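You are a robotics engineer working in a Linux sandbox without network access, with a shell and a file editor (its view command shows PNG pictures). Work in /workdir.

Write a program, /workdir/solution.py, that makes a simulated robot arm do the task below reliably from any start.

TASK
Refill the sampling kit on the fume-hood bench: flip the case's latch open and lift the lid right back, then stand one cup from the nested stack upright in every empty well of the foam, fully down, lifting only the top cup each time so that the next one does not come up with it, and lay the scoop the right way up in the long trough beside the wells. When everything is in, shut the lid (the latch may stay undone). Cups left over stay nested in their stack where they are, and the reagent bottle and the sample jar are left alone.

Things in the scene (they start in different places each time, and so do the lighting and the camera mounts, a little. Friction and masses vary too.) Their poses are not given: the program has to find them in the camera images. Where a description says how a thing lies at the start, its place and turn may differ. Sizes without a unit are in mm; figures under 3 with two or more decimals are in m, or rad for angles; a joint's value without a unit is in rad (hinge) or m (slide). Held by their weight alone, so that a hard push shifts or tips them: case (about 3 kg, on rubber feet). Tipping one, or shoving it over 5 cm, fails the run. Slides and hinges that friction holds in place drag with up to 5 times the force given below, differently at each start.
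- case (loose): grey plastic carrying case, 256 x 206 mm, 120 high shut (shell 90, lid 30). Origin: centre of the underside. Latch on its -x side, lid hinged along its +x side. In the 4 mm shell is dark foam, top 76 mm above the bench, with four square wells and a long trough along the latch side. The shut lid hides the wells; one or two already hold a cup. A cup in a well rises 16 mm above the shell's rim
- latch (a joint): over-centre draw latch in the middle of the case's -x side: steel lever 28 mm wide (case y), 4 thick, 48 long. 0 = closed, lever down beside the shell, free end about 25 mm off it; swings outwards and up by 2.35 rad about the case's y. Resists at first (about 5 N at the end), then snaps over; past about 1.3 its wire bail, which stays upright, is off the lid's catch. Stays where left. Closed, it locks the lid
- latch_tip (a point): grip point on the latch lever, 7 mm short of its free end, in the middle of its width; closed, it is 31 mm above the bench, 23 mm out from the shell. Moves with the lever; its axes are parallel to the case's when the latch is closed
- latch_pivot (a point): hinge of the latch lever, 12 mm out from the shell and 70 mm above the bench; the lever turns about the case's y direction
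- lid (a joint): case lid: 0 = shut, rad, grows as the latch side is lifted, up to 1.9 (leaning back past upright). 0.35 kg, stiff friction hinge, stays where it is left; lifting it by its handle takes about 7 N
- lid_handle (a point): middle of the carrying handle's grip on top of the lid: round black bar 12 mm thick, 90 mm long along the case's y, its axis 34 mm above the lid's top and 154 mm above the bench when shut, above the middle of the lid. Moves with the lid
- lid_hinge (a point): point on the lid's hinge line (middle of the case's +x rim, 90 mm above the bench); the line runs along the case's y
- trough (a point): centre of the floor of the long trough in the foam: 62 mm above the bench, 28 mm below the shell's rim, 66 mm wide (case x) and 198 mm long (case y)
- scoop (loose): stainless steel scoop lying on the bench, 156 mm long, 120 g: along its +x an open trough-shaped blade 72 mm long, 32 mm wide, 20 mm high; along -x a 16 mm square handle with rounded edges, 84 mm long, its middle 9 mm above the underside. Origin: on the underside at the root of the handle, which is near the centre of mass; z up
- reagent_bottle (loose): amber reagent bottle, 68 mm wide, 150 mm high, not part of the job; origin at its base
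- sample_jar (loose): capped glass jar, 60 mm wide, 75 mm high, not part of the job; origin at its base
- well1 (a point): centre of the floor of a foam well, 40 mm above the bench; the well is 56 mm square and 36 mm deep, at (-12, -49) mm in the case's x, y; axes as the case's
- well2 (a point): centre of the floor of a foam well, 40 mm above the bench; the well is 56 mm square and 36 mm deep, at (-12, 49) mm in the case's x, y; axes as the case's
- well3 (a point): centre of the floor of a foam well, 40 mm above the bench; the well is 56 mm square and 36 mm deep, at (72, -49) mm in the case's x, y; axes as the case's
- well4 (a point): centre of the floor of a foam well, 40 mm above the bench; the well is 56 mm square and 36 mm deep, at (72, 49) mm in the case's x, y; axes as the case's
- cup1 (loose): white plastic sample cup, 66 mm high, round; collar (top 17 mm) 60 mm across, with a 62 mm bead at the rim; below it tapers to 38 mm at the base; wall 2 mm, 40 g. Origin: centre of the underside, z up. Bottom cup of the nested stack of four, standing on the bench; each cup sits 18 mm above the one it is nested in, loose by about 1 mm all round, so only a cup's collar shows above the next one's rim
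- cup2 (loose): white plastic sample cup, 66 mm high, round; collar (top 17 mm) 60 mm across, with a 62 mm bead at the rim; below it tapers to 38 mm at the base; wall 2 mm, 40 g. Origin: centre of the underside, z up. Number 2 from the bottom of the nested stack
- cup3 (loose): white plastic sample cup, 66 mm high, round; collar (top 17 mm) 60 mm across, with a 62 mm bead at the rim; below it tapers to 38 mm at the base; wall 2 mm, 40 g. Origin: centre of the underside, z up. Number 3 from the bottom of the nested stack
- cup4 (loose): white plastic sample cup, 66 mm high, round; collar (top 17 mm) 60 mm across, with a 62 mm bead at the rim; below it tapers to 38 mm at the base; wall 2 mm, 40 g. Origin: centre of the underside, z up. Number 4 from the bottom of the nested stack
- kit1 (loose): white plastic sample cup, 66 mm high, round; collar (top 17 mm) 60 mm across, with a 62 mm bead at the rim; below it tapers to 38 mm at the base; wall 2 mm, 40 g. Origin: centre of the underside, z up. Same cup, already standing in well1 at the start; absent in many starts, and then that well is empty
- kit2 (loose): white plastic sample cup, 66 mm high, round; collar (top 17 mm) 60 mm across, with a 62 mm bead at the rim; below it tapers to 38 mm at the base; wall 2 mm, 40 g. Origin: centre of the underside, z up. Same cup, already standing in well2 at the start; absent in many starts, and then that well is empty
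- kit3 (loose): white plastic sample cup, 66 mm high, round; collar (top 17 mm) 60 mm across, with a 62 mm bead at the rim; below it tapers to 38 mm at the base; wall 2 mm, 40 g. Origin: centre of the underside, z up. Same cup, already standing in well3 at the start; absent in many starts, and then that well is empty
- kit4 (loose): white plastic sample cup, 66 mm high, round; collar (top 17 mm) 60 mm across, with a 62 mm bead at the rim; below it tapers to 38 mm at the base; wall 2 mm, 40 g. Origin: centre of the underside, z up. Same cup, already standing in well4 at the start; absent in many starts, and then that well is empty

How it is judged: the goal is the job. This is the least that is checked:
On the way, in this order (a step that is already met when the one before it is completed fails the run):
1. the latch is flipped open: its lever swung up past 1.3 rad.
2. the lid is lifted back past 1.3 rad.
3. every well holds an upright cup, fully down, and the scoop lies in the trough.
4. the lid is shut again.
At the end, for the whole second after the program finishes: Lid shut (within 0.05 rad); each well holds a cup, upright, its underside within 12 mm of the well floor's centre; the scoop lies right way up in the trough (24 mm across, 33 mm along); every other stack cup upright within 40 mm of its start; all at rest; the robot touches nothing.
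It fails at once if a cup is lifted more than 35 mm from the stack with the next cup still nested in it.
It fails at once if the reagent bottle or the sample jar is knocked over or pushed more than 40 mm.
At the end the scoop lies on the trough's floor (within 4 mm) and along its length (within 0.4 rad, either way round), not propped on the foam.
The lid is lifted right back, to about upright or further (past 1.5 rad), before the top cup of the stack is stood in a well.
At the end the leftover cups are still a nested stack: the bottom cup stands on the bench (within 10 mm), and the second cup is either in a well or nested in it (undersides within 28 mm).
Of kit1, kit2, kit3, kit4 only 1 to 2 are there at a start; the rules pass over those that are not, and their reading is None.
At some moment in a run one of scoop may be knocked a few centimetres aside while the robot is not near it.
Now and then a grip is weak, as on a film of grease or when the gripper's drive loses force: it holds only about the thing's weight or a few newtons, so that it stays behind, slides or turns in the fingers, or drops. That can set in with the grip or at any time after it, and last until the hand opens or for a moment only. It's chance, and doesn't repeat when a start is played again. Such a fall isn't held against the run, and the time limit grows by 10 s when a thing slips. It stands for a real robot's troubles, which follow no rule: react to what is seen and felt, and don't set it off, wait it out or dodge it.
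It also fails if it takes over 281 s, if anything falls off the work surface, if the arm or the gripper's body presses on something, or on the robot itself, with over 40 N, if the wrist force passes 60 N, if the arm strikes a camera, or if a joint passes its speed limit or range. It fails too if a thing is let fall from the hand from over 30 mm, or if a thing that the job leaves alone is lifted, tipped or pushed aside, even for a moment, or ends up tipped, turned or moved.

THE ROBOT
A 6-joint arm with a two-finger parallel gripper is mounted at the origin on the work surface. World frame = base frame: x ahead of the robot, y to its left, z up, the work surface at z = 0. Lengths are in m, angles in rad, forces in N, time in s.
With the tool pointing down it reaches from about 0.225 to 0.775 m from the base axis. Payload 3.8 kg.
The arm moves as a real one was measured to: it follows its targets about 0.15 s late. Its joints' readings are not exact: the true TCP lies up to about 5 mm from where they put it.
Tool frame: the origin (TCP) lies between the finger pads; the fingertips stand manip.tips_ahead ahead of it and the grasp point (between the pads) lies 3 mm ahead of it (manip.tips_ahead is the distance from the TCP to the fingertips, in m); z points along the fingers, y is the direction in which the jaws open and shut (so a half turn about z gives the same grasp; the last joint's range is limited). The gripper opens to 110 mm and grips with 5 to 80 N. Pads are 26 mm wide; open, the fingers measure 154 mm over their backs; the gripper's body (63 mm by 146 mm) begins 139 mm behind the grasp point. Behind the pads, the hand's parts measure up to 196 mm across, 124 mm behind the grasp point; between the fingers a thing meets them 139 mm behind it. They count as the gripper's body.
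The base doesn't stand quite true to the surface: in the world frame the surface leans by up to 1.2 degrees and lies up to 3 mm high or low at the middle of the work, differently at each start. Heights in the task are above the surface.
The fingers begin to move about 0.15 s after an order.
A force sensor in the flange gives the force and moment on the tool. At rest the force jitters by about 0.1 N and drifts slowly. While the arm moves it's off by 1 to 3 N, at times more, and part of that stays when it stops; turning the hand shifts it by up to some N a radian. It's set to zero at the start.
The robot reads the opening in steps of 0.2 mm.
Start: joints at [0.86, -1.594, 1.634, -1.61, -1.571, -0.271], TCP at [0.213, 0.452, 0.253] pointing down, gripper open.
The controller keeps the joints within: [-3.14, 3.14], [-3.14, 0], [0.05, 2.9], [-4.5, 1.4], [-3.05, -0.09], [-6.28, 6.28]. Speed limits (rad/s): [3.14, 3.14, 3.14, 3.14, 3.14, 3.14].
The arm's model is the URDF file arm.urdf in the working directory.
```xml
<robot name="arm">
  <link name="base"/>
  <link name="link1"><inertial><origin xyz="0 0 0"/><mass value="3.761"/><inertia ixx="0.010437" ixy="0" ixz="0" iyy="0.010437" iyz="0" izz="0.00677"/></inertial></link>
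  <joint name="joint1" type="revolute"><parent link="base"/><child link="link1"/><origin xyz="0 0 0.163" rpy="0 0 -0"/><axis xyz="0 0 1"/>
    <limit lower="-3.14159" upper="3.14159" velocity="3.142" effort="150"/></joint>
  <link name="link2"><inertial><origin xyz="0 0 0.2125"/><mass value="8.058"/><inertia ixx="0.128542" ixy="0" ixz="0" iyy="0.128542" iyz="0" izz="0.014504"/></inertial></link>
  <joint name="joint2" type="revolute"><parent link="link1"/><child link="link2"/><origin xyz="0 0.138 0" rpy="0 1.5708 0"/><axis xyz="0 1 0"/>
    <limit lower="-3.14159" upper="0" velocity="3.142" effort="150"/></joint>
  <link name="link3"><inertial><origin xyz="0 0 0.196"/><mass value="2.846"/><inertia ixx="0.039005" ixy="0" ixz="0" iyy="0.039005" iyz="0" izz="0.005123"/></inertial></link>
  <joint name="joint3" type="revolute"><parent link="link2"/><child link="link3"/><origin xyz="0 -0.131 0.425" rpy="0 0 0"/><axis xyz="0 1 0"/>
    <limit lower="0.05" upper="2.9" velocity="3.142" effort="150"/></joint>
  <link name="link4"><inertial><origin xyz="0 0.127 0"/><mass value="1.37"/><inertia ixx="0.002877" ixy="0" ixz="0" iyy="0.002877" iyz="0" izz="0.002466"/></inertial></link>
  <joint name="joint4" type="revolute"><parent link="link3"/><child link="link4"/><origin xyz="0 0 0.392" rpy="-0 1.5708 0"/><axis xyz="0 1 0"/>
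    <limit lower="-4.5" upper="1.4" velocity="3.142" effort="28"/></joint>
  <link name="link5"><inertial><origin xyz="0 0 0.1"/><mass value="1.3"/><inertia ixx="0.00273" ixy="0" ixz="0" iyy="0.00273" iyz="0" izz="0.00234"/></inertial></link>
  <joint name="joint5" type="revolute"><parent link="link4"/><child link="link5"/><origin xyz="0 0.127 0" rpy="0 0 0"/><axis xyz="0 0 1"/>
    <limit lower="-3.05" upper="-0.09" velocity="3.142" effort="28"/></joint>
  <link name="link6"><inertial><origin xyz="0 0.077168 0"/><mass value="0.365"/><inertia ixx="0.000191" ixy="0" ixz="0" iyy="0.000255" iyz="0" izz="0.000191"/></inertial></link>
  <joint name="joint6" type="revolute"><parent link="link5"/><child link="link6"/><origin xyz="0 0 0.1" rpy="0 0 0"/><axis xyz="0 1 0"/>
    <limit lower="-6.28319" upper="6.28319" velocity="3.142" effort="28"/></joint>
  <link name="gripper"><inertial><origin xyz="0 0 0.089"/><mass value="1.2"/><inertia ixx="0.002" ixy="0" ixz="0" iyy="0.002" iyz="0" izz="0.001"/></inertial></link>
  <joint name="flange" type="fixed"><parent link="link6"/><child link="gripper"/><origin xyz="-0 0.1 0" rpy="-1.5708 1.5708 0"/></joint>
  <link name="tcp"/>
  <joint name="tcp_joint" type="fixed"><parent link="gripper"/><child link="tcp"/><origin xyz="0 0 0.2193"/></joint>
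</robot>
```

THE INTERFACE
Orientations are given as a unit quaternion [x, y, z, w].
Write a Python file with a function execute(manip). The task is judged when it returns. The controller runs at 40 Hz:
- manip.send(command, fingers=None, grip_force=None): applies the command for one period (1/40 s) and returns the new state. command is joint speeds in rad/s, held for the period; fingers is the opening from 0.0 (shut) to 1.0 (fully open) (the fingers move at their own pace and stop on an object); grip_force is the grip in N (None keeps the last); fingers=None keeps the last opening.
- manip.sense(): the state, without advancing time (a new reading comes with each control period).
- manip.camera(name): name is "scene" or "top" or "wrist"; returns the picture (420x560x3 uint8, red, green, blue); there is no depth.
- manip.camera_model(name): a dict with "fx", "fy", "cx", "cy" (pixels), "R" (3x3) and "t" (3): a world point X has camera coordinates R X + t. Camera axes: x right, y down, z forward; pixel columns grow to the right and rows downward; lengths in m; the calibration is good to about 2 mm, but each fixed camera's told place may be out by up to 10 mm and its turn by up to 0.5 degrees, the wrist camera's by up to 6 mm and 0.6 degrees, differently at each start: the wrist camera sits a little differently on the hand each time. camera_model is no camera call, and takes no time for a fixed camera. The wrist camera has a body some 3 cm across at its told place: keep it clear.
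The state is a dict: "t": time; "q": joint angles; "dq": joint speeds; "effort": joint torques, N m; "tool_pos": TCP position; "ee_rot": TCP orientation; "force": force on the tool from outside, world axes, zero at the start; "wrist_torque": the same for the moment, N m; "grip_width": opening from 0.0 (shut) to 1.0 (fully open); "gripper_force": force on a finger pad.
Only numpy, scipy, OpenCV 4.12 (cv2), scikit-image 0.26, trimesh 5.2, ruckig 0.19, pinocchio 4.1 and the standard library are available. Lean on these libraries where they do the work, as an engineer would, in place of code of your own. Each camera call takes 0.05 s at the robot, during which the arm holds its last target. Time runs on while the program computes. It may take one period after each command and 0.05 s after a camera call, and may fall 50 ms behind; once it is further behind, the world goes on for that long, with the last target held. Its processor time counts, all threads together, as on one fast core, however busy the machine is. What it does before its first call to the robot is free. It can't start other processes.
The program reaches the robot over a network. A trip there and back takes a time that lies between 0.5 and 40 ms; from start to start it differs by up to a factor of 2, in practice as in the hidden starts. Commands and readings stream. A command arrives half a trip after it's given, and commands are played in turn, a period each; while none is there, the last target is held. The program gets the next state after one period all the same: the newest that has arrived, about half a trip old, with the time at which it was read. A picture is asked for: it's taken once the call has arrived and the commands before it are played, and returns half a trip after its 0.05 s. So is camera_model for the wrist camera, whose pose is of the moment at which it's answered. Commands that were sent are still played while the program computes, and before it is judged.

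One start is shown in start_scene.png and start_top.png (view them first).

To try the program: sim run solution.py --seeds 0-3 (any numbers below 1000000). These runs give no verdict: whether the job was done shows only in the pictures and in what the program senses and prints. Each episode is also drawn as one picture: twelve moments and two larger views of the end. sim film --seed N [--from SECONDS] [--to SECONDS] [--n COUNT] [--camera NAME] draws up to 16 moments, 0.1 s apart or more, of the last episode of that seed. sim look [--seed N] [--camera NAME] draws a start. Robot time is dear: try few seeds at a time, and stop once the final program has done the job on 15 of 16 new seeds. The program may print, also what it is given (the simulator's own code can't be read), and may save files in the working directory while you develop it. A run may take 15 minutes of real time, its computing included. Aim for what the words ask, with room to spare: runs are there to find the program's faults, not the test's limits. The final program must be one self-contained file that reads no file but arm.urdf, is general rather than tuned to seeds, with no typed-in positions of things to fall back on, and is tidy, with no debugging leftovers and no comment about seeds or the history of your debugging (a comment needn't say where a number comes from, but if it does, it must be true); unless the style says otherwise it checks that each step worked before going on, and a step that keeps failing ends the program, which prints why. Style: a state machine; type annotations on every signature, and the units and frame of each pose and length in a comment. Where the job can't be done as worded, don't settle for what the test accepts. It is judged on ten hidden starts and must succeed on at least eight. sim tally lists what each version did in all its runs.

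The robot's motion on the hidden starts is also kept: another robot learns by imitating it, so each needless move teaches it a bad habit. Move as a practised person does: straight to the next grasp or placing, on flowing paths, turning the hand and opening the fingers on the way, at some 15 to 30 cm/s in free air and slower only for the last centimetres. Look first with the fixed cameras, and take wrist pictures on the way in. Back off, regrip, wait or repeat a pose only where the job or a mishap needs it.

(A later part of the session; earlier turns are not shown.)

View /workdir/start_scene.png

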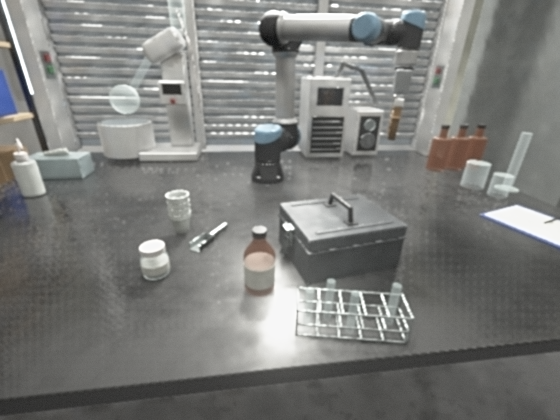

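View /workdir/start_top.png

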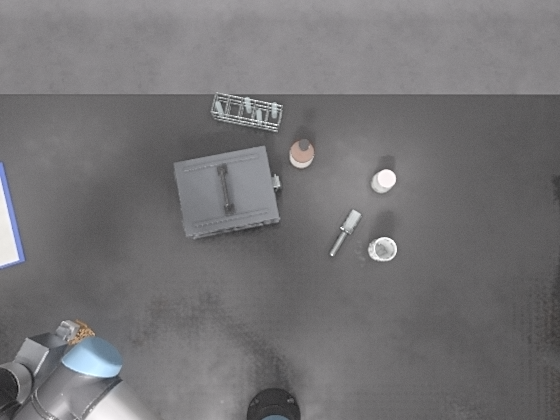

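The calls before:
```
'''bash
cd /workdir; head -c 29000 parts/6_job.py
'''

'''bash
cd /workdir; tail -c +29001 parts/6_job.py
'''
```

```text


# ---------------------------------------------------------------- what is where

class Bench:
    """What is known of the things on the bench, in the world frame, and how each is sighted anew.

    Each sight_* method takes a wrist view, updates the thing, and returns the rigid change (world) from where
    it was thought to be to where it is; or None if it does not show.
    """

    def __init__(self, top: View, tcp: Array) -> None:
        """Find everything in the first top picture; tcp (m, world) is where the fingers are."""
        self.first_top = top
        self.case = fit_outline(top, top.log_grey(), LID_OUTLINE, search_case(top),
                                [0.01, 0.01, 1e-4, 1e-4, 1e-4, 0.05], 0.006, 0.08).frame
        self.stack = shift(*search_stack(top))  # the top cup's frame
        self.stack_count = STACK_CUPS
        score, self.scoop = search_scoop(top, WORK_CENTRE, 0.36, 0.0)
        if score < 0.5:
            raise JobFailed("the scoop is not to be seen")
        self.bottle, self.jar = search_bottle(top, tcp), search_jar(top)  # m, as the top camera has them
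        self.landmarks: dict[str, tuple[Array, Array]] = {}  # a place, and the top camera's error there (m)
        self.filled: list[bool] | None = None  # per well, once they have been seen
        self.interior_sighted = False
        self.latch_angle = self.lid_angle = 0.0  # rad

    def top_error(self, place: Array) -> Array:
        """What to add (m, world) to the top camera's reading near a place (m); its z is the bench's height."""
        if not self.landmarks:
            return np.zeros(3)
        weights = [1 / (np.linalg.norm((at - place)[:2]) + 0.01) for at, _ in self.landmarks.values()]
        return np.average([error for _, error in self.landmarks.values()], axis=0, weights=weights)

    def over_case(self, place: Array) -> bool:
        """Whether a world point (m) is over the case's shell."""
        return bool(np.all(np.abs(apply(np.linalg.inv(self.case), place)[:2]) < CASE_HALF))

    def seat(self, well: int) -> Frame:
        """The frame (world) of a cup that is fully down in this well."""
        return self.case @ shift(*WELLS[well]) @ shift(z=CUP_HEIGHT)

    def well_of(self, cup: Frame) -> int | None:
        """The well in which a cup (world) stands fully down, if any."""
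        for well in range(len(WELLS)):
            if cup[2, 2] > 0.96 and np.linalg.norm((cup - self.seat(well))[:3, 3]) < 0.009:
                return well
        return None

    def in_trough(self, scoop: Frame) -> bool:
        """Whether a scoop (world) lies along the trough's floor."""
        local = np.linalg.inv(self.case) @ scoop
        middle = apply(local, [(SCOOP_BLADE - SCOOP_HANDLE) / 2, 0, 0])
        return bool(np.all(np.abs(middle - TROUGH) < [0.019, 0.023, 0.008]) and abs(local[1, 0]) > 0.95)

    def posts(self) -> list[Post]:
        """The bottle, the jar, the stack and the cups in the wells."""
        bottle, jar = (place[:2] + self.top_error(place)[:2] for place in (self.bottle, self.jar))
        ground = self.top_error(self.bottle)[2]
        cups = [self.stack] + [self.seat(well) for well, full in enumerate(self.filled or []) if full]
        return [Post(bottle, BOTTLE_RADIUS, ground + 0.100), Post(bottle, 0.028, ground + 0.118),
                Post(bottle, 0.017, ground + BOTTLE_HEIGHT), Post(jar, JAR_RADIUS, ground + JAR_HEIGHT),
                *(Post(cup[:2, 3], CUP_RADIUS, cup[2, 3]) for cup in cups)]

    def obstacles(self, target: Array) -> list[Post | Block]:
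        """What the hand must keep clear of, with the case open, when it reaches for a thing at target (m, world)."""
        bail = Block(self.case @ shift(-0.141, 0, 0.095), (0.013, 0.022, 0.033))
        lever = Block(self.case @ lever_frame(self.latch_angle) @ shift(-0.147, 0, 0.046), (0.010, 0.015, 0.025))
        blocks = [bail, lever, Block(self.case @ lid_frame(self.lid_angle) @ shift(z=0.105), (0.132, 0.107, 0.015))]
        if not self.over_case(target):
            blocks.append(Block(self.case @ shift(z=SHELL_TOP / 2), (0.132, 0.107, SHELL_TOP / 2)))
        return [*blocks, *(post for post in self.posts() if np.linalg.norm(post.centre - target[:2]) > 0.02)]

    def cruise_height(self, start: Frame, end: Frame, hang: float, radius: float) -> float:
        """TCP height (m, world) from start to end, for a load of this radius that hangs this far below it (m)."""
        line = np.linspace(start[:2, 3], end[:2, 3], 16)
        tops = [post.height for post in self.posts()
                if np.linalg.norm(line - post.centre, axis=1).min() < post.radius + radius + 0.015]
        return max([self.case[2, 3] + 0.13, *tops]) + 0.015 + hang

    def move_case(self, fit: Fit, needed: float) -> Frame | None:
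        """Take a fit of the case if at least this share of it is matched; returns the change (world)."""
        DBG('case fit', fit.matched)
        if fit.matched < needed:
            return None
        change, self.case = fit.frame @ np.linalg.inv(self.case), fit.frame
        return change

    def sight_shut_case(self, view: View) -> Frame | None:
        """The shut lid. The first sighting also shows how far out the top camera is."""
        first, was = "case" not in self.landmarks, apply(self.case, HANDLE)
        sigma = [0.01, 0.01, 0.008, 0.01, 0.01, 0.02] if first else [0.004, 0.004, 0.003, 0.005, 0.005, 0.015]
        change = self.move_case(fit_outline(view, view.log_grey(), lid_outline(view, self.case), self.case, sigma,
                                            0.025 if first else 0.01, 0.07), 0.35)
        if first and change is not None:
            error = apply(self.case, HANDLE) - was
            self.landmarks["case"] = was, error
            self.stack, self.scoop = shift(*error) @ self.stack, shift(*error) @ self.scoop
        return change

    def sight_lever(self, view: View) -> Frame:
        """The latch's lever. Steel may show no edges; then the lid's sighting stands."""
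        outline = LEVER_OUTLINE.moved(lever_frame(self.latch_angle))
        fit = fit_outline(view, view.log_grey(), outline, self.case, [0.002, 0.002, 0.001, 1e-4, 1e-4, 1e-4], 0.004, 0.07)
        change = self.move_case(fit, 0.45)
        return np.eye(4) if change is None else change

    def sight_interior(self, view: View) -> Frame | None:
        """The open case, which opening the lid may have shifted."""
        change = self.move_case(fit_outline(view, view.light(), interior_outline(self.filled), self.case,
                                            [0.006, 0.006, 0.002, 0.004, 0.004, 0.02], 0.015, 0.15), 0.35)
        if change is None:
            return np.eye(4) if self.interior_sighted else None
        self.interior_sighted = True
        return change

    def sight_stack(self, view: View) -> Frame | None:
        """The top cup's rim. Its size in the picture gives its height, and so the number of cups."""
        first = "stack" not in self.landmarks
        priors = [self.stack] if first else [shift(z=CUP_PITCH * more) @ self.stack for more in (0, 1)]
        fit = best(fit_outline(view, view.light(), RIM_OUTLINE, prior, [0.01, 0.01, 0.015, 1e-4, 1e-4, 1e-4],
                               0.03 if first else 0.012, 0.5) for prior in priors)
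        rim, was = fit.frame[:3, 3], self.stack[:3, 3]
        DBG('rim fit', fit.matched, rim)
        if fit.matched < 0.45:
            return None
        if first:
            self.landmarks["stack"] = rim, rim - was + self.top_error(was)
        else:
            self.stack_count += round((rim[2] - was[2]) / CUP_PITCH)
        self.stack = shift(*rim)
        return shift(*rim - was)

    def sight_scoop(self, view: View) -> Frame | None:
        """The scoop, near where it was or knocked aside."""
        place = self.scoop[:3, 3]
        found = search_scoop(view, place, 0.08, place[2])[1]
        sigma = (0.006, 0.15) if self.over_case(place) else (0.0015, 0.001)
        fit = best(fit_scoop(view, prior, *sigma) for prior in (self.scoop, found))
        DBG('scoop fit', fit.matched, fit.frame[:3, 3])
        if fit.matched < 0.4:
            return None
        change, self.scoop = fit.frame @ np.linalg.inv(self.scoop), fit.frame
        return change

    def spot_scoop(self, top: View, half: float) -> bool:
        """Look for the scoop on the bench, within `half` m of where it was, in an uncorrected top picture."""
        undo = shift(*-self.top_error(self.case[:3, 3]))
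        kit = apply(undo @ self.case, rectangle((0, 0, SHELL_TOP), CASE_HALF, 0).points)
        score, scoop = search_scoop(top, self.scoop[:2, 3], half, 0.0, kit)
        DBG('scoop top', score, (shift(*self.top_error(scoop[:3, 3])) @ scoop - self.scoop)[:3, 3] * 1e3)
        if score > 0.7:
            self.scoop = shift(*self.top_error(scoop[:3, 3])) @ scoop
        return score > 0.7

    def count_cups(self, top: View) -> None:
        """See which wells hold a cup, in an uncorrected top picture of the open case."""
        grey, undo = top.log_grey(), shift(*-self.top_error(self.case[:3, 3]))
        foam = np.percentile(top.rectify(grey, undo @ self.case @ shift(z=FOAM_TOP), 0.004, 22), 30)
        levels = [np.median(top.rectify(grey, undo @ self.seat(well), 0.004, 5)) - foam for well in range(len(WELLS))]
        DBG('wells', np.array(levels))
        if min(levels) > 0.3:
            raise StepFailed("no empty well shows in the top picture")
        self.filled = [bool(level > 0.3) for level in levels]

    def measure_latch(self, view: View) -> None:
        """Find the angle of a lever that slipped from the fingers at latch_angle, in a wrist view."""
        lowest = 0.0 if self.latch_angle < 1.3 else self.latch_angle - 0.7
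        grey, angles = view.log_grey(), np.arange(lowest, min(self.latch_angle + 0.5, LATCH_OPEN + 0.1), 0.1)
        matches = [snap_outline(view, grey, LEVER_OUTLINE.moved(lever_frame(angle)), self.case,
                                [0.001, 0.001, 0.0005, 1e-4, 1e-4, 1e-4], self.case, 0.12).matched for angle in angles]
        DBG('latch', np.array(matches).round(2))
        self.latch_angle = float(angles[np.argmax(matches)])

    def measure_lid(self, view: View) -> bool:
        """Find the lid's angle, near the one last known, in a wrist view; returns whether the lid shows."""
        grey, fits = view.log_grey(), []
        for angle in np.unique(np.clip(self.lid_angle + np.linspace(-0.2, 0.2, 9), 0, 1.9)):
            lid = self.case @ lid_frame(angle)
            outline = lid_outline(view, lid, -1 if angle < 0.8 else 0).moved(shift(*-HINGE))
            fits.append(fit_outline(view, grey, outline, lid @ shift(*HINGE),
                                    [0.003, 0.003, 0.002, 0.005, 0.04, 0.01], 0.005, 0.07))
        fit = best(fits)
        tilt = np.linalg.inv(self.case) @ fit.frame
        DBG('lid', self.lid_angle, np.arctan2(tilt[0, 2], tilt[0, 0]), np.array([f.matched for f in fits]).round(2))
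        if fit.matched > 0.3:
            self.lid_angle = max(float(np.arctan2(tilt[0, 2], tilt[0, 0])), 0.0)
        return fit.matched > 0.3

    def fit_fallen_cup(self, view: View, pixel: Array) -> Fit:
        """The cup seen at this pixel of a wrist view: upright, leaning, lying or upside down."""
        if self.over_case(view.point_at(pixel, self.case[2, 3] + SHELL_TOP)):
            floors = (WELLS[0, 2], 0), (WELLS[0, 2] + CUP_PITCH, 0), (FOAM_TOP, 0), (0.06, 0.7), (FOAM_TOP, CUP_LYING_TILT)
            rests, slack = [(self.case[2, 3] + floor, tilt) for floor, tilt in floors], (0.008, 0.2)
        else:
            ground = self.top_error(view.point_at(pixel, 0.03))[2]
            rests, slack = [(ground, tilt) for tilt in (0, CUP_LYING_TILT, np.pi)], (0.001, 0.01)
        fits = []
        for floor, tilt in rests:
            attitude = turn(y=tilt) @ shift(z=0.028)
            middle = view.point_at(pixel, floor - apply(attitude, CUP_POINTS)[:, 2].min())
            for yaw in np.arange(0, 2 * np.pi, 0.5) if 0 < tilt < np.pi else [0.0]:
                fits.append(fit_loose_cup(view, shift(*middle) @ turn(z=yaw) @ attitude, loose_cup_sigma(tilt, *slack)))
        return best(fits)

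    def fit_fallen_scoop(self, view: View, near: Array) -> Frame | None:
        """The scoop's frame (world) near a place (m) in a wrist view: in the trough, on the bench or on the kit."""
        ground = self.case[2, 3]
        rests = ((ground + TROUGH[2], (0.001, 0.001), self.in_trough),
                 (self.top_error(near)[2], (0.0015, 0.001), lambda scoop: not self.over_case(scoop[:3, 3])),
                 (ground + SHELL_TOP, (0.006, 0.15), lambda scoop: self.over_case(scoop[:3, 3])))
        for floor, sigma, fits_there in rests:
            fit = fit_scoop(view, search_scoop(view, near, 0.14, floor)[1], *sigma)
            DBG('scoop?', floor, fit.matched, fits_there(fit.frame))
            if fit.matched > 0.42 and fits_there(fit.frame):
                return fit.frame
        return None


def loose_cup_sigma(tilt: float, height: float, lean: float) -> list[float]:
    """Sigmas (cup frame) of a cup at this tilt (rad), whose height (m) and tilt (rad) are known to these sigmas."""
    if 0.3 < tilt < np.pi - 0.3:
        return [height, 0.01, 0.01, 0.3, lean, 1e-4]
    return [0.01, 0.01, max(height, 0.002), 0.01, 0.01, 1e-4]


# ---------------------------------------------------------------- the job

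class Step(Enum):
    """The states of the job. The two FIND steps are entered only after a mishap."""
    UNLATCH = auto()
    OPEN_LID = auto()
    FETCH_CUP = auto()
    PLACE_CUP = auto()
    FIND_CUP = auto()
    FETCH_SCOOP = auto()
    PLACE_SCOOP = auto()
    FIND_SCOOP = auto()
    SHUT_LID = auto()
    DONE = auto()


@dataclass(frozen=True)
class Pinch:
    """How a thing is gripped."""
    name: str
    size: float  # m between the pads
    force: float  # N
    approach: float  # m, the opening on the way in
    release: float  # m, the opening that lets it go


LEVER = Pinch("the latch", 0.028, 15.0, 0.042, 0.038)
BAR = Pinch("the lid's handle", 0.012, 22.0, 0.030, 0.027)
CUP = Pinch("the cup", 2 * CUP_RADIUS, 12.0, 0.078, 0.075)
SCOOP = Pinch("the scoop", 0.016, 25.0, 0.034, 0.026)

MAX_TRIES = 5


class Job:
    """The state machine. Each step returns the next one, and leaves its retreat for that step to flow out of."""

    def __init__(self, manip: Any) -> None:
        self.arm = Arm(manip)
        self.eyes = Eyes(manip, self.arm)
        self.bench = Bench(self.eyes.top(), self.arm.frame[:3, 3])
        self.lid_grip = self.choose_lid_grip()
        self.retreat: list[Waypoint] = []
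        self.handle_left: Frame | None = None  # tool frame (world) for retaking the open lid's handle
        self.picked = np.eye(4)  # tool frame (world) at which the load was gripped
        self.held = np.eye(4)  # the load's frame, in the tool frame
        self.fallen_cup: Frame | None = None  # cup frame (world) of a cup that is neither stacked nor in a well
        self.lost_at = np.zeros(3)  # m, world: where to look for a dropped load

    def run(self) -> None:
        """Do the steps until the job is done or one of them keeps failing."""
        steps = {Step.UNLATCH: (self.unlatch, self.recover_latch),
                 Step.OPEN_LID: (self.open_lid, lambda: self.recover_lid(Step.OPEN_LID)),
                 Step.FETCH_CUP: (self.fetch_cup, self.recover_cup_grasp),
                 Step.PLACE_CUP: (self.place_cup, lambda: self.recover_load(CUP, Step.PLACE_CUP, Step.FIND_CUP)),
                 Step.FIND_CUP: (self.find_cup, lambda: Step.FIND_CUP),
                 Step.FETCH_SCOOP: (self.fetch_scoop, self.recover_scoop_grasp),
                 Step.PLACE_SCOOP: (self.place_scoop, lambda: self.recover_load(SCOOP, Step.PLACE_SCOOP, Step.FIND_SCOOP)),
                 Step.FIND_SCOOP: (self.find_scoop, lambda: Step.FIND_SCOOP),
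                 Step.SHUT_LID: (self.shut_lid, lambda: self.recover_lid(Step.SHUT_LID))}
        step, failed = Step.UNLATCH, False
        failures: Counter[Step] = Counter()
        while step is not Step.DONE:
            attempt, recover = steps[step]
            try:
                step, failed = (recover if failed else attempt)(), False
                DBG('next', step.name)
            except StepFailed as failure:
                print(f"{step.name}: {failure}")
                self.stop()
                failed = True
                failures[step] += 1
                if failures[step] >= MAX_TRIES:
                    raise JobFailed(f"{step.name} failed {MAX_TRIES} times, the last because {failure}") from failure

    # ---- moves that the steps share

    def stop(self) -> None:
        """Stop after a failure, and take the load off whatever the hand has met."""
        arm = self.arm
        arm.halt(touching=np.linalg.norm(arm.force) > 8)
        arm.giving, arm.force_limit, self.retreat = False, np.inf, []
        arm.wait(0.2)
        arm.force_limit = WORKING_FORCE + 10

    def set_out(self, waypoints: Sequence[Waypoint]) -> None:
        """Start along the pending retreat and on through these waypoints."""
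        self.arm.plan([*self.retreat, *waypoints])
        self.arm.tare()
        self.arm.giving, self.arm.force_limit, self.retreat = False, FREE_AIR_FORCE, []

    def holds(self, pinch: Pinch) -> bool:
        """Whether the gap between the soft pads fits this thing."""
        return pinch.size - 0.008 < self.arm.width < pinch.size + 0.004

    def follow(self, until: Callable[[], bool], load: Pinch | None = None, within: float = 0.003) -> bool:
        """Arm.run, failing if the load leaves the fingers."""
        stopped = self.arm.run(lambda: (load is not None and not self.holds(load)) or until(), within)
        if load is not None and not self.holds(load):
            raise StepFailed(f"{load.name} slipped")
        return stopped

    def run_in(self, grasp: Frame, distance: float, blend: float, opening: float) -> list[Waypoint]:
        """Waypoints that swing into line `distance` m behind a grasp (world) and slow down for its last 2 cm."""
        x, y, z = apply(np.linalg.inv(grasp), self.arm.aim[:3, 3])
        if not self.retreat and np.hypot(x, y) < 0.02:
            distance = np.clip(-z, 0.03, distance)
        return [Waypoint(backed(grasp, distance), FAST, blend, opening), Waypoint(backed(grasp, 0.02), BRISK),
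                Waypoint(grasp, SLOW)]

    def passing(self, place: Frame, distance: float) -> Callable[[], bool]:
        """A test for the TCP being within `distance` m of a place (world), or as near as its path comes."""
        distances = deque([np.inf], maxlen=2)

        def test() -> bool:
            distances.append(self.arm.distance_to(place))
            return distances[1] < distance or distances[0] < distances[1] - 0.001 < 1.5 * distance

        return test

    def closing_in(self, grasp: Frame, distance: float) -> Callable[[], bool]:
        """A test for the TCP being within `distance` m of a grasp (world), and more behind it than beside it."""
        def test() -> bool:
            x, y, z = apply(np.linalg.inv(grasp), self.arm.frame[:3, 3])
            return np.hypot(x, y) < -z and np.linalg.norm([x, y, z]) < distance

        return test

    def sight(self, ready: Callable[[], bool], locate: Callable[[View], Frame | None], what: str,
              load: Pinch | None = None) -> Frame:
        """Take a wrist picture on the way, as soon as `ready` holds, and steer by it.

        locate is one of Bench's sight_* methods; its change (world) is returned.
        """
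        arm = self.arm
        self.follow(ready, load)
        change = locate(self.eyes.wrist())
        if change is None:
            rest = list(arm.path)
            arm.halt()
            arm.wait(0.3)
            change = locate(self.eyes.wrist())
            if change is None:
                raise StepFailed(f"{what} does not show in the wrist picture")
            arm.path.extend(rest)
        DBG(what, (change @ arm.aim - arm.aim)[:3, 3] * 1e3)
        arm.correct(change)
        return change

    def arrive(self, goal: Frame, limit: float, slack: float, load: Pinch | None = None) -> None:
        """Finish the path to goal (world). A touch of `limit` N ends it: well enough within `slack` m of the goal."""
        arm = self.arm
        self.follow(lambda: arm.distance_to(goal) < 0.06, load)
        arm.tare()
        arm.force_limit = WORKING_FORCE
        if self.follow(lambda: np.linalg.norm(arm.force) > limit, load, within=0.0035):
            DBG('touch', arm.force, arm.distance_to(goal))
            if arm.distance_to(goal) > slack:
                raise StepFailed(f"something is in the way, {arm.distance_to(goal) * 1000:.0f} mm short")
            arm.halt(touching=True)

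    def grip(self, pinch: Pinch) -> None:
        """Close the fingers and check that they meet the thing."""
        self.arm.move_fingers(0.0, pinch.force)
        DBG('grip', pinch.name, self.arm.width * 1e3, self.arm.force)
        if not self.holds(pinch):
            raise StepFailed(f"the fingers closed to {self.arm.width * 1000:.0f} mm on {pinch.name}")

    def let_go(self, pinch: Pinch) -> None:
        """Open the fingers just enough."""
        DBG('let go', self.arm.force)
        self.arm.move_fingers(pinch.release, pinch.force)

    def back_off(self, pinch: Pinch, distance: float) -> None:
        """After a mishap, open the fingers and draw the hand back (m) for a fresh look."""
        if self.arm.width < pinch.release:
            self.let_go(pinch)
        self.arm.plan([Waypoint(backed(self.arm.aim, distance), BRISK)])
        self.arm.run(within=0.002)

    def carry(self, pinch: Pinch, goal: Frame, height: float, straight: float, way_up: Array) -> None:
        """Lift the load and set out to put it down at goal (tool frame, world), cruising at this height (m).

        The first `straight` m are along the unit vector way_up (world). A grip that is felt to fade ends the lift.
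        """
        arm, start = self.arm, self.arm.aim
        rise = max(height - start[2, 3], 0.0) / way_up[2]
        self.set_out([Waypoint(shift(*min(0.012, rise) * way_up) @ start, SLOW),
                      Waypoint(shift(*rise * way_up) @ start, 0.22, min(0.06, rise - straight)),
                      Waypoint(raised(goal, height), FAST, 0.04), Waypoint(shift(z=0.03) @ goal, BRISK),
                      Waypoint(shift(z=0.006) @ goal, SLOW), Waypoint(goal, CREEP)])

        def fading() -> bool:
            return arm.state["gripper_force"] < 0.5 * pinch.force

        self.follow(lambda: fading() or arm.distance_to(self.picked) > 0.02, pinch)
        if arm.distance_to(self.picked) <= 0.02:
            raise StepFailed(f"the grip on {pinch.name} faded")

    def look_down_on(self, place: Array) -> View:
        """Rise, with the fingers wide open, to where the wrist camera sees a place (m, world) and all around it."""
        arm = self.arm
        level = turn(z=heading(self.bench.case)) @ DOWN
        tool = shift(*place[:2], 0.27) @ level @ shift(x=0.05)
        if self.bench.over_case(place):
            tool = self.bench.case @ shift(0.01, 0, 0.29) @ DOWN
        while not arm.at_ease(tool):
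            reach = np.linalg.norm(tool[:2, 3])
            tool = shift(*tool[:2, 3] / reach * (0.02 if reach < 0.45 else -0.02)) @ tool
        up = raised(arm.aim, max(arm.aim[2, 3], 0.2))
        self.set_out([Waypoint(up, 0.22, 0.04), Waypoint(tool, opening=FULL_OPENING)])
        arm.run(within=0.001)
        arm.move_fingers(FULL_OPENING, 20.0)
        return self.eyes.wrist()

    # ---- the latch

    def unlatch(self) -> Step:
        """Pinch the lever and swing it up."""
        arm, bench, side = self.arm, self.bench, self.lid_grip.side
        roll = self.choose_latch_roll()
        grasp = bench.case @ lever_grasp(bench.latch_angle, roll)
        if "case" in bench.landmarks:
            self.set_out(self.run_in(grasp, 0.07, 0.03, LEVER.approach))
        else:
            overhead = bench.case @ shift(-0.03, 0, 0.27) @ turn(z=side * 1.1) @ DOWN
            self.set_out([Waypoint(overhead, blend=0.08), *self.run_in(grasp, 0.14, 0.05, LEVER.approach)])
            grasp = self.sight(self.passing(overhead, 0.055), bench.sight_shut_case, "the case") @ grasp
            grasp = self.sight(self.closing_in(grasp, 0.1), bench.sight_lever, "the latch") @ grasp
        self.arrive(grasp, 8.0, 0.006)
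        pinch = replace(LEVER, size=LEVER.size + 0.012 * abs(roll))
        self.grip(pinch)
        angles = np.linspace(bench.latch_angle, LATCH_OPEN, 20)[1:]
        arm.plan([Waypoint(bench.case @ lever_grasp(angle, roll), SLOW) for angle in angles])
        arm.giving = True

        def track() -> bool:
            pinched = apply(np.linalg.inv(bench.case) @ arm.frame, np.zeros(3)) - LEVER_TO_TCP
            bench.latch_angle = swing_angle(pinched, LATCH_PIVOT, LATCH_TIP)
            return False

        self.follow(track, pinch, within=0.004)
        self.let_go(LEVER)
        self.retreat = [Waypoint(backed(arm.aim, 0.1), blend=0.05)]
        return Step.OPEN_LID

    def choose_latch_roll(self) -> float:
        """The least sideways lean (rad) that keeps the hand off the bottle, the jar and the stack at the latch."""
        hand, posts = hand_points(LEVER.approach), self.bench.posts()

        def room_for(roll: float) -> float:
            swing = [self.bench.case @ lever_grasp(angle, roll) for angle in np.linspace(0, LATCH_OPEN, 6)]
            return clearance([*swing, backed(swing[0], 0.04), backed(swing[0], 0.08)], hand, posts)

        roll, room = first_clear((0, -0.15, 0.15, -0.3, 0.3, -0.42, 0.42), room_for, 0.012)
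        DBG('latch roll', roll, room)
        if room < -0.002:
            raise JobFailed("the latch cannot be reached without pushing a thing that is to be left alone")
        return roll

    def recover_latch(self) -> Step:
        """Let go, and see where the lever has stayed."""
        if "case" not in self.bench.landmarks:
            return Step.UNLATCH
        self.arm.move_fingers(LEVER.approach, LEVER.force)
        self.back_off(LEVER, 0.17 - self.arm.aim[2, 3])
        self.bench.measure_latch(self.eyes.wrist())
        if self.bench.latch_angle < 1.6:
            return Step.UNLATCH
        self.retreat = [Waypoint(backed(self.arm.aim, 0.04), blend=0.02)]
        return Step.OPEN_LID

    # ---- the lid

    def choose_lid_grip(self) -> LidGrip:
        """The widest opening, and then the least lean, that the arm can follow at ease."""
        case = self.bench.case
        side = 1 if np.linalg.inv(case)[1, 3] > 0 else -1
        for widest, elbow in ((1.8, 0.55), (1.72, 0.55), (1.64, 0.45), (1.6, 0.35)):
            for lean in (0.25, 0.35, 0.45, 0.55, 0.62, 0.68):
                grip = LidGrip(widest, lean, side)
                if self.arm.at_ease(case @ backed(grip.grasp(widest), 0.055), elbow):
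                    DBG(grip)
                    return grip
        raise JobFailed("the opened lid's handle would be out of reach")

    def swing_lid(self, goal: float) -> None:
        """Grip the handle and carry the lid to this angle (rad), giving way to the hinge's true arc.

        A goal below 0 ends when the lid is felt to meet the shell.
        """
        arm, bench = self.arm, self.bench
        self.grip(BAR)
        offset = (arm.aim - bench.case @ self.lid_grip.grasp(bench.lid_angle))[:3, 3]
        waypoints = []
        for share in np.linspace(0, 1, 41)[1:]:
            angle = bench.lid_angle + share * (goal - bench.lid_angle)
            waypoints.append(Waypoint(shift(*offset * (1 - share)) @ bench.case @ self.lid_grip.grasp(angle),
                                      np.interp(angle, [0.0, 0.25], [0.025, BRISK]) if goal < 0 else BRISK))
        arm.plan(waypoints)
        arm.giving = True
        drag = deque([6.0], maxlen=8)  # N, upward force while the lid is still coming down

        def landed() -> bool:
            bench.lid_angle = swing_angle(apply(np.linalg.inv(bench.case) @ arm.frame, [0, 0, 0.003]), HINGE, HANDLE)
            if bench.lid_angle > 0.12:
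                drag.append(arm.force[2])
            return goal < 0 and bench.lid_angle < 0.12 and arm.force[2] > np.mean(drag) + 6

        if self.follow(landed, BAR, within=0.004):
            arm.halt(touching=True)
        DBG('swing', np.array([np.linalg.norm(l[2]['force'] - arm.force_zero) for l in arm.manip.log[-88::8]]).round(), (arm.aim - waypoints[-1].frame)[:3, 3] * 1e3)

    def open_lid(self) -> Step:
        """Take the handle and lift the lid right back."""
        arm, bench = self.arm, self.bench
        grasp = bench.case @ self.lid_grip.grasp(bench.lid_angle)
        from_latch = bool(self.retreat)
        self.set_out(self.run_in(grasp, 0.08 if from_latch else 0.05, 0.04, LEVER.release if from_latch else BAR.approach))
        if from_latch:
            gr
```

```text
asp = self.sight(self.closing_in(grasp, 0.09), bench.sight_shut_case, "the lid") @ grasp
        self.arrive(grasp, 10.0, 0.008)
        self.swing_lid(self.lid_grip.widest)
        self.let_go(BAR)
        self.handle_left = backed(arm.aim, -0.002)
        behind, before = self.lid_grip.detour()
        self.retreat = [Waypoint(backed(arm.aim, 0.055), BRISK, 0.025), Waypoint(bench.case @ behind, blend=0.07),
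                        Waypoint(bench.case @ before, blend=0.1)]
        return Step.FETCH_CUP

    def shut_lid(self) -> Step:
        """Go round the lid, take the handle, bring the lid down onto the shell and see that it is shut."""
        arm, bench = self.arm, self.bench
        if self.handle_left is None:
            grasp, way_round = bench.case @ self.lid_grip.grasp(bench.lid_angle), []
        else:
            behind, before = self.lid_grip.detour()
            grasp, way_round = self.handle_left, [Waypoint(bench.case @ before, blend=0.1), Waypoint(bench.case @ behind, blend=0.07)]
        self.set_out([*way_round, *self.run_in(grasp, 0.055, 0.025, BAR.approach)])
        self.follow(lambda: arm.distance_to(grasp) < 0.07)
        self.handle_left = None
        self.arrive(grasp, 10.0, 0.008)
        self.swing_lid(-0.1)
        self.let_go(BAR)
        self.set_out([Waypoint(backed(arm.aim, 0.07), BRISK, opening=0.034)])
        arm.run()
        if bench.measure_lid(self.eyes.wrist()) and bench.lid_angle > 0.035:
            raise StepFailed(f"the lid is still open by {bench.lid_angle:.2f} rad")
        return Step.DONE

    def recover_lid(self, step: Step) -> Step:
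        """Let go of the handle, and see where the lid has stayed."""
        bench = self.bench
        near = self.arm.distance_to(bench.case @ self.lid_grip.grasp(bench.lid_angle)) < 0.05
        self.back_off(BAR, 0.055 if near else 0.01)
        bench.measure_lid(self.eyes.wrist())
        return step

    # ---- the cups

    def fetch_cup(self) -> Step:
        """Take the stack's top cup, or a fallen one, by its collar."""
        arm, bench = self.arm, self.bench
        stacked = self.fallen_cup is None
        cup = bench.stack if stacked else self.fallen_cup
        hand, obstacles = hand_points(CUP.approach), bench.obstacles(cup[:3, 3])

        def room_for(tool: Frame) -> float:
            tools = [tool, backed(tool, 0.05), backed(tool, 0.1)]
            return clearance(tools, hand, obstacles) if arm.at_ease(tools[0]) and arm.at_ease(tools[2]) else -np.inf

        grasp, room = first_clear(cup_grasps(cup, heading(bench.case)), room_for, 0.015)
        DBG('room', room)
        if room < -0.003:
            raise JobFailed("the cup cannot be reached without pushing something")
        self.set_out(self.run_in(grasp, max(0.09, 0.205 - grasp[2, 3]), 0.06, CUP.approach))
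        locate = bench.sight_stack if stacked else self.sight_fallen_cup
        grasp = self.sight(self.closing_in(grasp, 0.115), locate, "the cup") @ grasp
        self.arrive(grasp, 6.0, 0.004)
        if stacked:
            top = self.eyes.top()
            if bench.filled is None:
                bench.count_cups(top)
            if bench.filled.count(False) == 1:
                bench.spot_scoop(top, 0.08)
        self.grip(CUP)
        self.picked = arm.aim
        self.held = cup_in_hand(self.picked, self.gripped_top_cup() if stacked else self.fallen_cup)
        if stacked:
            bench.stack, bench.stack_count = shift(z=-CUP_PITCH) @ bench.stack, bench.stack_count - 1
        self.fallen_cup = None
        return Step.PLACE_CUP

    def gripped_top_cup(self) -> Frame:
        """The frame (world) of the cup between the fingers; fails if they reach down to the next cup's rim."""
        view = self.eyes.wrist()
        fit = fit_outline(view, view.light(), RIM_OUTLINE, self.bench.stack, [0.003, 0.003, 0.006, 1e-4, 1e-4, 1e-4], 0.004, 0.5)
        depth = fit.frame[2, 3] - (self.arm.frame[2, 3] - TIPS_AHEAD)
        DBG('depth', depth * 1e3, fit.matched)
        if fit.matched < 0.45:
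            return self.bench.stack
        if depth > CUP_PITCH - 0.0015:
            raise StepFailed("the fingers reach down to the next cup")
        return fit.frame

    def sight_fallen_cup(self, view: View) -> Frame | None:
        """Refit the fallen cup on the way in; returns the change (world) of its place and heading."""
        was = self.fallen_cup
        tilt = float(np.arccos(was[2, 2]))
        fit = fit_loose_cup(view, was, loose_cup_sigma(tilt, 0.003, 0.02))
        DBG('fallen fit', fit.matched)
        if fit.matched < 0.45:
            return None
        turned = wrap(np.arctan2(*fit.frame[1::-1, 2]) - np.arctan2(*was[1::-1, 2])) if tilt > 0.3 else 0.0
        change = shift(*fit.frame[:3, 3]) @ turn(z=turned) @ shift(*-was[:3, 3])
        self.fallen_cup = change @ was
        return change

    def recover_cup_grasp(self) -> Step:
        """Let go and draw back; a fallen cup, which may have rolled, is looked for again."""
        cup = self.bench.stack if self.fallen_cup is None else self.fallen_cup
        self.back_off(CUP, max(0.11 - self.arm.distance_to(cup), 0.01))
        self.lost_at = cup[:3, 3]
        return Step.FETCH_CUP if self.fallen_cup is None else Step.FIND_CUP

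    def place_cup(self) -> Step:
        """Lift the cup clear, carry it over, stand it in an empty well and see that it is down."""
        arm, bench = self.arm, self.bench
        well = bench.filled.index(False)
        goal = bench.seat(well) @ shift(z=0.003) @ np.linalg.inv(self.held)
        height = bench.cruise_height(arm.aim, goal, CUP_HEIGHT + TIPS_AHEAD - CUP_GRIP_DEPTH, CUP_RADIUS)
        self.carry(CUP, goal, height, CUP_HEIGHT - CUP_PITCH + 0.004, UP)

        def locate(view: View) -> Frame | None:
            view.hide(apply(view.camera @ np.linalg.inv(self.eyes.mount) @ self.held, 1.1 * CUP_POINTS))
            return bench.sight_interior(view)

        over_wells = self.passing(raised(goal, height), 0.045 if WELLS[well, 0] < 0 else 0.08)
        goal = self.sight(over_wells, locate, "the well", CUP) @ goal
        self.arrive(goal, 7.0, 0.012, CUP)
        self.let_go(CUP)
        view = self.eyes.wrist()
        fit = fit_outline(view, view.light(), RIM_OUTLINE, bench.seat(well), [0.005, 0.005, 0.008, 1e-4, 1e-4, 1e-4], 0.008, 0.5)
        DBG('cup in well', fit.matched, (np.linalg.inv(bench.seat(well)) @ fit.frame)[:3, 3] * 1e3)
        if fit.matched < 0.4 or bench.well_of(fit.frame) != well:
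            raise StepFailed("the cup is not seen to be down in its well")
        bench.filled[well] = True
        self.retreat = [Waypoint(raised(arm.aim, bench.case[2, 3] + 0.19), 0.22, 0.045)]
        return self.after_cup()

    def after_cup(self) -> Step:
        """The step that follows when no cup is astray."""
        self.fallen_cup = None
        if all(self.bench.filled):
            return Step.FETCH_SCOOP
        if self.bench.stack_count == 0:
            raise JobFailed("the stack is used up")
        return Step.FETCH_CUP

    def recover_load(self, pinch: Pinch, place: Step, find: Step) -> Step:
        """After a failed carry: regrip a load that has hardly moved, try again with one that is held, else seek it."""
        arm = self.arm
        if self.holds(pinch) and arm.distance_to(self.picked) < 0.035:
            arm.plan([Waypoint(self.picked, SLOW)])
            arm.run(lambda: arm.force[2] > 8, within=0.001)
            arm.halt(touching=True)
            self.let_go(pinch)
            arm.plan([Waypoint(self.picked, SLOW)])
            arm.run(within=0.001)
            self.grip(pinch)
        if self.holds(pinch):
            return place
        self.lost_at = arm.frame[:3, 3]
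        if pinch is SCOOP and arm.distance_to(self.picked) < 0.05:
            self.back_off(SCOOP, 0.13 - arm.distance_to(self.picked))
            return Step.FETCH_SCOOP
        self.back_off(pinch, 0.0)
        return find

    def find_cup(self) -> Step:
        """Find a cup that was dropped: back in the stack, down in a well, or anywhere else."""
        bench, count = self.bench, self.bench.stack_count
        if np.linalg.norm((self.lost_at - bench.stack[:3, 3])[:2]) < 0.04:
            self.back_off(CUP, max(0.11 - self.arm.distance_to(bench.stack), 0.0))
            bench.sight_stack(self.eyes.wrist())
            if bench.stack_count > count:
                return self.after_cup()
        spot = self.spot_fallen_cup()
        place = self.lost_at if spot is None else spot
        view = self.look_down_on(place)
        pixel = search_white_blob(view, np.r_[place[:2], 0.03], [post.corners(0.003) for post in bench.posts()])
        fit = None if pixel is None else bench.fit_fallen_cup(view, pixel)
        DBG('fallen', spot, pixel, fit and (fit.matched, fit.frame[:3, 2:].T))
        if fit is None or fit.matched < 0.48:
            self.lost_at = 0.8 * self.lost_at
            raise StepFailed("the dropped cup is not in the wrist picture")
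        well = bench.well_of(fit.frame)
        if well is not None and not bench.filled[well]:
            bench.filled[well] = True
            return self.after_cup()
        if fit.frame[2, 2] < -0.5:
            raise JobFailed("the dropped cup stands upside down")
        self.fallen_cup = fit.frame
        return Step.FETCH_CUP

    def spot_fallen_cup(self) -> Array | None:
        """The place (m, world) of a white blob that is new in the top picture and is not the arm."""
        bench, joints = self.bench, self.arm.link_origins()
        top = self.eyes.top(bench.top_error(self.lost_at))
        known = [post.corners(0.008) for post in bench.posts()]
        for one, other, radius in zip(joints, joints[1:], (0.08, 0.07, 0.06, 0.06, 0.06, 0.09)):
            disc = circle(radius, 0, 0).points
            known.append(np.vstack([one + disc, other + disc]))
        pixel = search_white_blob(top, np.r_[self.lost_at[:2], 0.03], known, bench.first_top)
        return None if pixel is None else top.point_at(pixel, 0.03)

    # ---- the scoop

    def fetch_scoop(self) -> Step:
        """Take the scoop by its handle, as near the root and as squarely as its neighbours allow."""
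        arm, bench = self.arm, self.bench
        if self.retreat:
            bench.spot_scoop(self.eyes.top(), 0.08)
        midway = heading(bench.case) + self.lid_grip.side * np.pi / 4
        way = 0.0 if abs(wrap(heading(bench.scoop) - midway)) < np.pi / 2 else np.pi
        grip = self.choose_scoop_grip(way)
        doubt = 0.015 if bench.over_case(bench.scoop[:3, 3]) else 0.0  # m: on top of the kit, feel for the height
        planned = backed(bench.scoop @ grip.grasp(way), -doubt)
        self.set_out(self.run_in(planned, 0.16, 0.05, grip.opening))
        change = self.sight(self.closing_in(planned, 0.13), bench.sight_scoop, "the scoop")
        grasp = change @ planned
        if np.linalg.norm((grasp - planned)[:3, 3]) > 0.025 or abs(heading(change)) > 0.3:
            raise StepFailed("the scoop has moved")
        self.arrive(grasp, 5.0, 0.007 + 2 * doubt)
        self.grip(SCOOP)
        self.picked = arm.aim
        self.held = np.linalg.inv(replace(grip, roll=0.0).grasp(way))
        return Step.PLACE_SCOOP

    def choose_scoop_grip(self, way: float) -> ScoopGrip:
        """The least awkward grip with room for the hand, which points along the scoop (way 0) or against it (pi)."""
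        scoop, obstacles = self.bench.scoop, self.bench.obstacles(self.bench.scoop[:3, 3])
        hands = {opening: hand_points(opening) for opening in {grip.opening for grip in SCOOP_GRIPS}}

        def room_for(grip: ScoopGrip) -> float:
            grasp = scoop @ grip.grasp(way)
            tools = [backed(grasp, distance) for distance in (0, 0.008, 0.05, 0.1, 0.16)]
            room = clearance(tools, hands[grip.opening], obstacles)
            return room if room < -0.003 or (self.arm.at_ease(tools[0]) and self.arm.at_ease(tools[-1])) else -np.inf

        grip, room = first_clear(SCOOP_GRIPS, room_for, 0.010)
        DBG('scoop grasp', grip, way, room)
        if room < -0.003:
            raise JobFailed("the scoop cannot be reached without pushing something")
        return grip

    def recover_scoop_grasp(self) -> Step:
        """Let go, and look for the scoop afresh."""
        self.back_off(SCOOP, max(0.12 - self.arm.distance_to(self.bench.scoop), 0.01))
        self.lost_at = self.bench.scoop[:3, 3]
        return Step.FIND_SCOOP

    def place_scoop(self) -> Step:
        """Carry the scoop over, lay it on the trough's floor and see that it lies there."""
        arm, bench = self.arm, self.bench
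        yaw = self.lid_grip.side * np.pi / 2 * np.sign(self.held[0, 0])
        bed = bench.case @ shift(*TROUGH) @ shift(x=0.002) @ turn(z=yaw) @ shift(x=(SCOOP_HANDLE - SCOOP_BLADE) / 2)
        goal = shift(z=0.002) @ bed @ np.linalg.inv(self.held)
        height = bench.cruise_height(arm.aim, goal, 0.04, SCOOP_HANDLE + 0.03)
        self.carry(SCOOP, goal, height, 0.1, -arm.aim[:3, 2])
        self.arrive(goal, 14.0, 0.008, SCOOP)
        self.let_go(SCOOP)
        fit = fit_scoop(self.eyes.wrist(), bed, 0.001)
        DBG('scoop in trough', fit.matched, (np.linalg.inv(bed) @ fit.frame)[:3, 3] * 1e3)
        if fit.matched < 0.25 or not bench.in_trough(fit.frame):
            raise StepFailed("the scoop is not seen to lie in the trough")
        self.retreat = [Waypoint(raised(arm.aim, bench.case[2, 3] + 0.2), 0.22, 0.05)]
        return Step.SHUT_LID

    def find_scoop(self) -> Step:
        """Find a scoop that was dropped or knocked aside: on the bench, in the trough, or on top of the kit."""
        bench = self.bench
        view = self.look_down_on(self.lost_at)
        scoop = bench.fit_fallen_scoop(view, self.lost_at)
        if scoop is None:
            spotted = bench.spot_scoop(self.eyes.top(), 0.35)
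            self.lost_at = bench.scoop[:3, 3] if spotted else 0.8 * self.lost_at
            raise StepFailed("no scoop that lies flat is in the wrist picture")
        bench.scoop, self.lost_at = scoop, scoop[:3, 3]
        hollow = snap_outline(view, view.log_grey(0.5), HOLLOW_OUTLINE, scoop, [3e-4] * 3 + [1e-4] * 3, scoop, 0.04)
        DBG('found scoop', scoop[:3, 3], hollow.matched)
        if hollow.matched < 0.2:
            raise StepFailed("the scoop does not look the right way up")
        return Step.SHUT_LID if bench.in_trough(scoop) else Step.FETCH_SCOOP


def DBG(*a):
    print('%6.2f' % CLOCK(), *[np.round(x, 3) if isinstance(x, (float, np.ndarray)) else x for x in a])


CLOCK = lambda: 0.0


def execute(manip: Any) -> None:
    """Entry point."""
    try:
        Job(manip).run()
        print("The kit is refilled and its lid is shut.")
    except JobFailed as failure:
        print(f"Stopped: {failure}")
```

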